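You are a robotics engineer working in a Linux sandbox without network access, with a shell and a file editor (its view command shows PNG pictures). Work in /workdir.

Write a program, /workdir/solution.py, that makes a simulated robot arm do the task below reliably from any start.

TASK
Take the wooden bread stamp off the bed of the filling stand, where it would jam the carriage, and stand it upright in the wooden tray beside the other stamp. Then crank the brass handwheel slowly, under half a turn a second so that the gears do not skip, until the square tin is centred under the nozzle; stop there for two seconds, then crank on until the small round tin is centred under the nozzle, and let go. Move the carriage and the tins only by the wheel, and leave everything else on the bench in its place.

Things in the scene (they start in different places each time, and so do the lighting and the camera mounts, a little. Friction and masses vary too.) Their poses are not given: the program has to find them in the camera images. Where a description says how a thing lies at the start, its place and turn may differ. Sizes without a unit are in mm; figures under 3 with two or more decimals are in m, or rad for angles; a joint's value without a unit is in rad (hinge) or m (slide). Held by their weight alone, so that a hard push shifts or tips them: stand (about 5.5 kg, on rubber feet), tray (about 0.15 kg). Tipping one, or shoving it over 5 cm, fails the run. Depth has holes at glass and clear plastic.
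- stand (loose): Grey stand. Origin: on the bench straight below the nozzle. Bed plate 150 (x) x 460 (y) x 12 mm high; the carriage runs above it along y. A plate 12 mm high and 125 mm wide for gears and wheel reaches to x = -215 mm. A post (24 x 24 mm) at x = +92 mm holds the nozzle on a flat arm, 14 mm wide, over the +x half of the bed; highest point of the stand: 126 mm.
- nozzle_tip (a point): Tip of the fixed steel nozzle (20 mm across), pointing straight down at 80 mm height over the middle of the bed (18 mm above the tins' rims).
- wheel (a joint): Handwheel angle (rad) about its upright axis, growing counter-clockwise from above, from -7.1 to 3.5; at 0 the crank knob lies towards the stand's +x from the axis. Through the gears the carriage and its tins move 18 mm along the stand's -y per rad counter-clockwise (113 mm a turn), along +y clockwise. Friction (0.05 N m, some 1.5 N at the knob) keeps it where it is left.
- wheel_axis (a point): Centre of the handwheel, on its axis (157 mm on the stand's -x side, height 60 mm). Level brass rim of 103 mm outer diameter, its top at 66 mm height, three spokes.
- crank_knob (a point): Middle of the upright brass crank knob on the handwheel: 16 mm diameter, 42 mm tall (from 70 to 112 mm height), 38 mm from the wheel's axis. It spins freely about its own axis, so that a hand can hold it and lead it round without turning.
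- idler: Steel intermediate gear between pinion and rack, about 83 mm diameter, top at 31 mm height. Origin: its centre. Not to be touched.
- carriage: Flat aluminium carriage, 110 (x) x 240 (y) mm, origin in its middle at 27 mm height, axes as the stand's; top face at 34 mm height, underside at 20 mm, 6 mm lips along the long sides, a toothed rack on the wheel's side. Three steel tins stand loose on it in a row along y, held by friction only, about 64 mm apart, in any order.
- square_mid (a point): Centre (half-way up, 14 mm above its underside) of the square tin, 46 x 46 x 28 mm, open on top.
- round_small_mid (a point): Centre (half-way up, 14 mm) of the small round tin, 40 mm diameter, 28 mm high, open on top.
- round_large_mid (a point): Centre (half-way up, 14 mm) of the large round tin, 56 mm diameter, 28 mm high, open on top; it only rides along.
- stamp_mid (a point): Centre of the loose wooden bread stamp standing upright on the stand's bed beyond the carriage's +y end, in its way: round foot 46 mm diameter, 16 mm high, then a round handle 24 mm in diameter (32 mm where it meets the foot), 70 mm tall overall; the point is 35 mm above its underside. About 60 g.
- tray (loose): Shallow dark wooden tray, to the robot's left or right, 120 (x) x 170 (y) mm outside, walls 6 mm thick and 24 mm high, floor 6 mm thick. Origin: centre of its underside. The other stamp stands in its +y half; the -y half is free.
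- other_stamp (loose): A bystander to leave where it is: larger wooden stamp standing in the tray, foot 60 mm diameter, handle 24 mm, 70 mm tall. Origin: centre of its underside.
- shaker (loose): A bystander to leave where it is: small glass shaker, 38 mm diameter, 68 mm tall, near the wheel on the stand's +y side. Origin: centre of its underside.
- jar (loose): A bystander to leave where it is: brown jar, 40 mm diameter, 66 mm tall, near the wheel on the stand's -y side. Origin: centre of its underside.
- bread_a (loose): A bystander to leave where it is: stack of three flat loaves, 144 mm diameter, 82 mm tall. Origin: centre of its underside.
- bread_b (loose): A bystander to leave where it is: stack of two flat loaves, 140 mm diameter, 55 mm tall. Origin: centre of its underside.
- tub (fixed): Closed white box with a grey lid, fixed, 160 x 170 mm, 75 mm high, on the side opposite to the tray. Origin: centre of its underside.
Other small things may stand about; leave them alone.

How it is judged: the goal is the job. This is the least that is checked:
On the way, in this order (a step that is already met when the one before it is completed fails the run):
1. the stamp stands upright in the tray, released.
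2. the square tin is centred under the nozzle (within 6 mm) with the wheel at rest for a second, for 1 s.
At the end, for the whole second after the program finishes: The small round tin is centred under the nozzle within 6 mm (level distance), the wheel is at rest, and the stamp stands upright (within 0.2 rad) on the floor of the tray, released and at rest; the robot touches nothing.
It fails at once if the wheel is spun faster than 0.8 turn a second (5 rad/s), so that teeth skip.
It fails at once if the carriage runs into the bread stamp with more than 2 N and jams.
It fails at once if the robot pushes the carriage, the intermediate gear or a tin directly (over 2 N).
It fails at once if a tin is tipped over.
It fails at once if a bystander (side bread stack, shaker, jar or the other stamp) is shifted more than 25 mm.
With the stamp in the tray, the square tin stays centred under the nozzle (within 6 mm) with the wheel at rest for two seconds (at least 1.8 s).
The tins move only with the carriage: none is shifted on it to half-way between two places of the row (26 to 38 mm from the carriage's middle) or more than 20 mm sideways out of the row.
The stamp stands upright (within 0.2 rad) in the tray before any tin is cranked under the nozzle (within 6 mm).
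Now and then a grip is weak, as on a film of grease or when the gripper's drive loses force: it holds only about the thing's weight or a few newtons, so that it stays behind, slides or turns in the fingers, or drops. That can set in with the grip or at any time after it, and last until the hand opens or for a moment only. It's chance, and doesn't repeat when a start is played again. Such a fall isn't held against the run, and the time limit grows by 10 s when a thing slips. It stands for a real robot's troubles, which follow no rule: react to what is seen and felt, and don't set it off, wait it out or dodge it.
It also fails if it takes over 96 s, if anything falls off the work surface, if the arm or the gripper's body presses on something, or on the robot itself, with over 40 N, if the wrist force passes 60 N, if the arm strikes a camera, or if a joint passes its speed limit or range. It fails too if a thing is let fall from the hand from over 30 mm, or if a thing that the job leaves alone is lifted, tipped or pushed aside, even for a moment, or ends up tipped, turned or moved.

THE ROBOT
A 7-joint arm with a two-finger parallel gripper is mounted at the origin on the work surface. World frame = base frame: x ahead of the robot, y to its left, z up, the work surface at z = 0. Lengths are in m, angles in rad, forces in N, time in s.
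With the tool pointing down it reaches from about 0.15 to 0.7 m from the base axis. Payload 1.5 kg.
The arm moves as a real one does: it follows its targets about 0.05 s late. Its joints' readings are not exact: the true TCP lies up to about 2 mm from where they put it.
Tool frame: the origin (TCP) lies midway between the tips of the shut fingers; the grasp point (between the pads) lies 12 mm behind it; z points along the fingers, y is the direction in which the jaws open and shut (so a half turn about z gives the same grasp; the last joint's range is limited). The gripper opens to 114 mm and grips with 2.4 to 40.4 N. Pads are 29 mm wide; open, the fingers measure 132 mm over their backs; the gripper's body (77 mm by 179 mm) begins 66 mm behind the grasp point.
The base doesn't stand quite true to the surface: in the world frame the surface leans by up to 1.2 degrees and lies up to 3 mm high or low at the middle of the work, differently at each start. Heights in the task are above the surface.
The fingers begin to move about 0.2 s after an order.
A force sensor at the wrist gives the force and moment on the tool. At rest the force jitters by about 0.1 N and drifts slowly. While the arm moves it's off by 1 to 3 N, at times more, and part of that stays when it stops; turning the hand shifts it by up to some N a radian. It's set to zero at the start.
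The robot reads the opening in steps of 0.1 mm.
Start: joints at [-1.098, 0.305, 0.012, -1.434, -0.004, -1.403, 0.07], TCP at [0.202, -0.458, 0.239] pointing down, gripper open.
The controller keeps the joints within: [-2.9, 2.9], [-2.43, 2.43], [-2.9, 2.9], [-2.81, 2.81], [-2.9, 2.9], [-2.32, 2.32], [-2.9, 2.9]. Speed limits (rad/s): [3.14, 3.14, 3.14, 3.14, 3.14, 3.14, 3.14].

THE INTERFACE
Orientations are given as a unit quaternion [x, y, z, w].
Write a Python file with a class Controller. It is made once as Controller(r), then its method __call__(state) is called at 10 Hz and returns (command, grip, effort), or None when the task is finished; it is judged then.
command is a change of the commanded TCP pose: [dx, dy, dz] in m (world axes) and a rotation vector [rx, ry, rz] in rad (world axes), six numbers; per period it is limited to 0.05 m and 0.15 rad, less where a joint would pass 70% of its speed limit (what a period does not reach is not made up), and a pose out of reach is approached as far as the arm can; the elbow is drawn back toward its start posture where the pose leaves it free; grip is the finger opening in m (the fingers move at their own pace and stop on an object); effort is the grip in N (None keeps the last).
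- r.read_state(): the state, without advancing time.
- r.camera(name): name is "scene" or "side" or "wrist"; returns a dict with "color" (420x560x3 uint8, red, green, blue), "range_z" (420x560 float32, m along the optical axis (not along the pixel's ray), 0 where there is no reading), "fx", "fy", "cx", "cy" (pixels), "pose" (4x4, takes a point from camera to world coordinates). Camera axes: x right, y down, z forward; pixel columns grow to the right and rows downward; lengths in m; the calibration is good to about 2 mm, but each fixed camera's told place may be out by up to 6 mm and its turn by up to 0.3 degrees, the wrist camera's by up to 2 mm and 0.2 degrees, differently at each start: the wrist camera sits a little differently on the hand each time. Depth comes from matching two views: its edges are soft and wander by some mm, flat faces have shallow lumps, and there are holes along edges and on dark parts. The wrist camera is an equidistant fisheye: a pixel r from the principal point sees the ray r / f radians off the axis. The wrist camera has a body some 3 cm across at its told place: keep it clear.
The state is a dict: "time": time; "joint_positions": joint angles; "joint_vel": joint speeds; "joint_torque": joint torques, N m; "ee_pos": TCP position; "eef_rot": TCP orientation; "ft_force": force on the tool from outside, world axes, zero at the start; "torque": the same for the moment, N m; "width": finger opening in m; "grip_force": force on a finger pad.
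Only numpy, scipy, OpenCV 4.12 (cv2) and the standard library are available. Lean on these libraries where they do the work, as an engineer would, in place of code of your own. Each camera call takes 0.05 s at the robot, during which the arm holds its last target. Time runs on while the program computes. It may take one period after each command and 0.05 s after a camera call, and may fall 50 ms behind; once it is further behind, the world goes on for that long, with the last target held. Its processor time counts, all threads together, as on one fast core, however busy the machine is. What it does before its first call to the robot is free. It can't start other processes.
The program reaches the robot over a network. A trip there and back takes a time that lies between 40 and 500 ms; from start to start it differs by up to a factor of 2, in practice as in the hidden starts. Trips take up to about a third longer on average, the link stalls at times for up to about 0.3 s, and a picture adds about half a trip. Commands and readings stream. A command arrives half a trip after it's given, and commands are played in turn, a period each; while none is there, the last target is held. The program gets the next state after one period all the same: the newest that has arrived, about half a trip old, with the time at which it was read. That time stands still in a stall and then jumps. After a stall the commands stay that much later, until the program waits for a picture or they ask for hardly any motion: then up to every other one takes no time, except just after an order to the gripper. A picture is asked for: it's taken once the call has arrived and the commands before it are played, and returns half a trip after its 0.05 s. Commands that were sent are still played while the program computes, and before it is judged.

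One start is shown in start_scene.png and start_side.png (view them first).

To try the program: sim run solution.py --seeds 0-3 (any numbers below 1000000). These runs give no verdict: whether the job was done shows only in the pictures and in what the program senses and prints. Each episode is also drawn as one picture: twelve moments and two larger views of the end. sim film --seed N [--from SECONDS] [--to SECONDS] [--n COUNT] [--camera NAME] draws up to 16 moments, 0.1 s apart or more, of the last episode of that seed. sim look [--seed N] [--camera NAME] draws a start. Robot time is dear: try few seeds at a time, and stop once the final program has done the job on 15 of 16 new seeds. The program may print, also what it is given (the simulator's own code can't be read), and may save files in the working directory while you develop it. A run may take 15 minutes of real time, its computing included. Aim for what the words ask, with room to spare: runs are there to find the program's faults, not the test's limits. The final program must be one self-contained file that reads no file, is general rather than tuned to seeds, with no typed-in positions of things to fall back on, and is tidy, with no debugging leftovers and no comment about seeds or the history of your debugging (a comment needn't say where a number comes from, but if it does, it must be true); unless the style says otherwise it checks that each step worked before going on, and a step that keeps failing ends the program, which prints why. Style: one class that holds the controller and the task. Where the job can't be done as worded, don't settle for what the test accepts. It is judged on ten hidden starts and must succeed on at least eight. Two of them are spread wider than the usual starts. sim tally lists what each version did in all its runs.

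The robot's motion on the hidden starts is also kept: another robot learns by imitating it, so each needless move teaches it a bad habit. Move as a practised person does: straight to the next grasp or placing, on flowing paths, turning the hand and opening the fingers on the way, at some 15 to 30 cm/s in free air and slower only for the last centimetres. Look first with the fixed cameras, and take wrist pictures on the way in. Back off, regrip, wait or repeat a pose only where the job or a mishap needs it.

View /workdir/start_scene.png

View /workdir/start_side.png

```bash
cd /workdir; ls -la; sim --help; sim run --help; sim look --help; sim film --help; nproc; python3 -V
```

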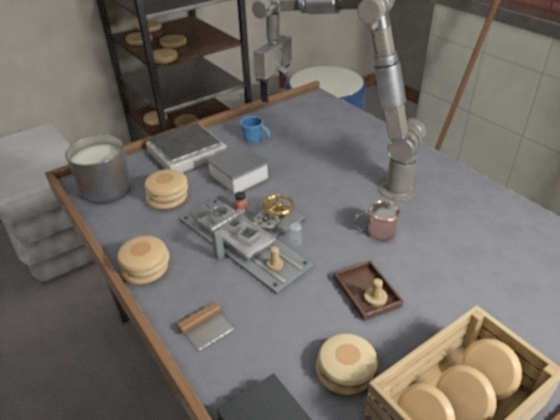

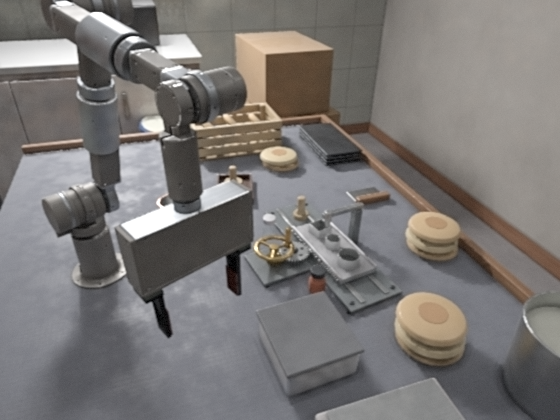

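```text
total 620
drwxr-xr-x  3 agent agent   4096 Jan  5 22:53 .
drwxr-xr-x 23 root  root    4096 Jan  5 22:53 ..
drwxr-xr-x  2 agent agent   4096 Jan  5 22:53 pics
-rw-r--r--  1 agent agent 307277 Jan  1  1970 start_scene.png
-rw-r--r--  1 agent agent 307455 Jan  1  1970 start_side.png
usage: sim [-h] {run,look,film,tally} ...

positional arguments:
  {run,look,film,tally}

options:
  -h, --help            show this help message and exit
usage: sim run [-h] [--seeds SEEDS] [--film] program

positional arguments:
  program

options:
  -h, --help     show this help message and exit
  --seeds SEEDS
  --film
usage: sim look [-h] [--seed SEED] [--camera CAMERA]

options:
  -h, --help       show this help message and exit
  --seed SEED
  --camera CAMERA
usage: sim film [-h] [--seed SEED] [--from START] [--to STOP] [--n N]
                [--camera CAMERA]

options:
  -h, --help       show this help message and exit
  --seed SEED
  --from START
  --to STOP
  --n N
  --camera CAMERA
4
Python 3.13.15
```

```bash
cd /workdir; mkdir -p data; cat > grab.py <<'E'
import numpy as np, pickle, time, os
class Controller:
    def __init__(s,r):
        s.r=r
    def __call__(s,st):
        d={n:s.r.camera(n) for n in('scene','side','wrist')}
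        d['st']=st
        k=len([f for f in os.listdir('/workdir/data') if f.startswith('s')])
        name='/workdir/data/s_%d.pkl'%int(abs(d['scene']['pose'][0,3])*1e6)
        pickle.dump(d,open(name,'wb'))
        print(name, st['time'], s.r.read_state()['time'])
        return None
E
time sim run grab.py --seeds 0-7; ls pics data; sim tally
```

```text
seed 0: ran (1.89 s)
  peaks (forces smoothed over 0.04 s; joint_speed as a share of its limit): {'wrist_N': 0.19, 'joint_speed': 0.01}
  printed:
    /workdir/data/s_1129895.pkl 0.0 0.55
seed 1: ran (1.82 s)
  peaks (forces smoothed over 0.04 s; joint_speed as a share of its limit): {'wrist_N': 0.39, 'joint_speed': 0.01}
  printed:
    /workdir/data/s_1149236.pkl 0.0 0.4833
seed 2: ran (1.85 s)
  peaks (forces smoothed over 0.04 s; joint_speed as a share of its limit): {'wrist_N': 0.27, 'joint_speed': 0.01}
  printed:
    /workdir/data/s_1145088.pkl 0.0 0.5167
seed 3: ran (1.71 s)
  peaks (forces smoothed over 0.04 s; joint_speed as a share of its limit): {'wrist_N': 0.12, 'joint_speed': 0.0}
  printed:
    /workdir/data/s_1126966.pkl 0.0 0.3833
seed 4: ran (1.73 s)
  peaks (forces smoothed over 0.04 s; joint_speed as a share of its limit): {'wrist_N': 0.33, 'joint_speed': 0.01}
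  printed:
    /workdir/data/s_1157954.pkl 0.0 0.4
seed 5: ran (1.95 s)
  peaks (forces smoothed over 0.04 s; joint_speed as a share of its limit): {'wrist_N': 0.25, 'joint_speed': 0.0}
  printed:
    /workdir/data/s_1136238.pkl 0.0 0.6083
seed 6: ran (1.77 s)
  peaks (forces smoothed over 0.04 s; joint_speed as a share of its limit): {'wrist_N': 0.55, 'joint_speed': 0.01}
  printed:
    /workdir/data/s_1146258.pkl 0.0 0.4333
seed 7: ran (1.9 s)
  peaks (forces smoothed over 0.04 s; joint_speed as a share of its limit): {'wrist_N': 0.34, 'joint_speed': 0.0}
  printed:
    /workdir/data/s_1114021.pkl 0.0 0.5583
8 run
data:
s_1114021.pkl
s_1126966.pkl
s_1129895.pkl
s_1136238.pkl
s_1145088.pkl
s_1146258.pkl
s_1149236.pkl
s_1157954.pkl

pics:
version 1, grab.py: 8 runs, on seeds 0-7; peak wrist force 1 N, highest fall 0 mm, largest shift of a thing to be left alone 0 mm
The program as it stands hasn't run.

real	0m9.766s
user	0m0.015s
sys	0m0.011s
```

```bash
cd /workdir; i=0; for n in 1129895 1149236 1145088 1126966 1157954 1136238 1146258 1114021; do mv data/s_$n.pkl data/start$i.pkl; i=$((i+1)); done
cat > v.py <<'E'
import numpy as np,pickle,cv2
np.set_printoptions(precision=4,suppress=True)
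D=[pickle.load(open(f'data/start{i}.pkl','rb')) for i in range(8)]
d=D[0]
print(d['st'])
for n in('scene','side','wrist'):
    print(n,{k:v for k,v in d[n].items() if k not in('color','range_z')})
for n in('scene','side'):
    im=[x[n]['color'][...,::-1] for x in D]+[D[0]['wrist']['color'][...,::-1]]
    cv2.imwrite(f'pics/{n}.png',np.vstack([np.hstack(im[i:i+3]) for i in(0,3,6)]))
from scipy.spatial.transform import Rotation as R
for d in D:
    T=np.eye(4);T[:3,:3]=R.from_quat(d['st']['eef_rot']).as_matrix();T[:3,3]=d['st']['ee_pos']
    print(np.linalg.inv(T)@d['wrist']['pose'])
print(T)
E
python3 v.py; ls pics
```

View /workdir/pics/scene.png

View /workdir/pics/side.png

```text
{'time': 0.0, 'joint_positions': array([-1.0962,  0.3049,  0.0146, -1.4339,  0.0012, -1.4033,  0.0679]), 'joint_vel': array([ 0.009 , -0.001 , -0.0006,  0.001 ,  0.0032,  0.002 , -0.001 ]), 'joint_torque': array([ -0.1077, -19.7805,  -0.5291,  10.6073,  -0.4324,  -0.1159,
         0.0206]), 'ee_pos': array([ 0.2049, -0.4559,  0.2382]), 'eef_rot': array([ 0.8391, -0.544 ,  0.0011, -0.0026]), 'ft_force': array([0., 0., 0.]), 'torque': array([-0.004 , -0.0026, -0.006 ]), 'grip_force': 0.0, 'width': 0.11424}
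scene {'fx': 498.29379315590114, 'fy': 498.29379315590114, 'cx': 282.41890486387337, 'cy': 214.79416945371264, 'pose': array([[-0.8199,  0.3763, -0.4315,  1.1299],
       [ 0.5723,  0.5586, -0.6004,  0.8905],
       [ 0.0151, -0.7392, -0.6733,  1.0795],
       [ 0.    ,  0.    ,  0.    ,  1.    ]])}
side {'fx': 421.0974546391444, 'fy': 421.0974546391444, 'cx': 281.103121222379, 'cy': 207.59346448912214, 'pose': array([[ 0.9421, -0.1782,  0.2839,  0.1779],
       [-0.3352, -0.5084,  0.7932, -0.9381],
       [ 0.0029, -0.8425, -0.5387,  0.7069],
       [ 0.    ,  0.    ,  0.    ,  1.    ]])}
wrist {'fx': 341.2533270454479, 'fy': 341.2533270454479, 'cx': 278.35364859146677, 'cy': 208.6846414031973, 'pose': array([[-0.9133, -0.3966, -0.0925,  0.2283],
       [-0.4072,  0.8864,  0.2203, -0.518 ],
       [-0.0054,  0.2389, -0.971 ,  0.4036],
       [ 0.    ,  0.    ,  0.    ,  1.    ]])}
[[-0.001  -0.9713 -0.238   0.066 ]
 [ 1.     -0.001  -0.0001  0.003 ]
 [-0.0001 -0.238   0.9713 -0.1654]
 [ 0.      0.      0.      1.    ]]
[[-0.0011 -0.9713 -0.2379  0.0661]
 [ 1.     -0.0011 -0.0002  0.0031]
 [-0.0001 -0.2379  0.9713 -0.1654]
 [ 0.      0.      0.      1.    ]]
[[-0.0009 -0.9712 -0.2382  0.066 ]
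 [ 1.     -0.0009 -0.0003  0.003 ]
 [ 0.0001 -0.2382  0.9712 -0.1654]
 [ 0.      0.      0.      1.    ]]
[[-0.0011 -0.9713 -0.2378  0.0661]
 [ 1.     -0.0011 -0.0002  0.0031]
 [-0.     -0.2378  0.9713 -0.1654]
 [ 0.      0.      0.      1.    ]]
[[-0.0016 -0.9713 -0.2379  0.0661]
 [ 1.     -0.0015 -0.0004  0.0033]
 [ 0.     -0.2379  0.9713 -0.1654]
 [ 0.      0.      0.      1.    ]]
[[-0.0011 -0.9713 -0.2378  0.0661]
 [ 1.     -0.001  -0.0002  0.0031]
 [-0.     -0.2378  0.9713 -0.1654]
 [ 0.      0.      0.      1.    ]]
[[-0.0012 -0.9713 -0.2379  0.0661]
 [ 1.     -0.0012 -0.      0.0032]
 [-0.0003 -0.2379  0.9713 -0.1654]
 [ 0.      0.      0.      1.    ]]
[[-0.001  -0.9712 -0.2382  0.066 ]
 [ 1.     -0.0009 -0.0005  0.0029]
 [ 0.0003 -0.2382  0.9712 -0.1654]
 [ 0.      0.      0.      1.    ]]
[[ 0.4076 -0.9132  0.0042  0.2048]
 [-0.9132 -0.4075  0.0032 -0.4558]
 [-0.0012 -0.0052 -1.      0.2382]
 [ 0.      0.      0.      1.    ]]
scene.png
side.png
```

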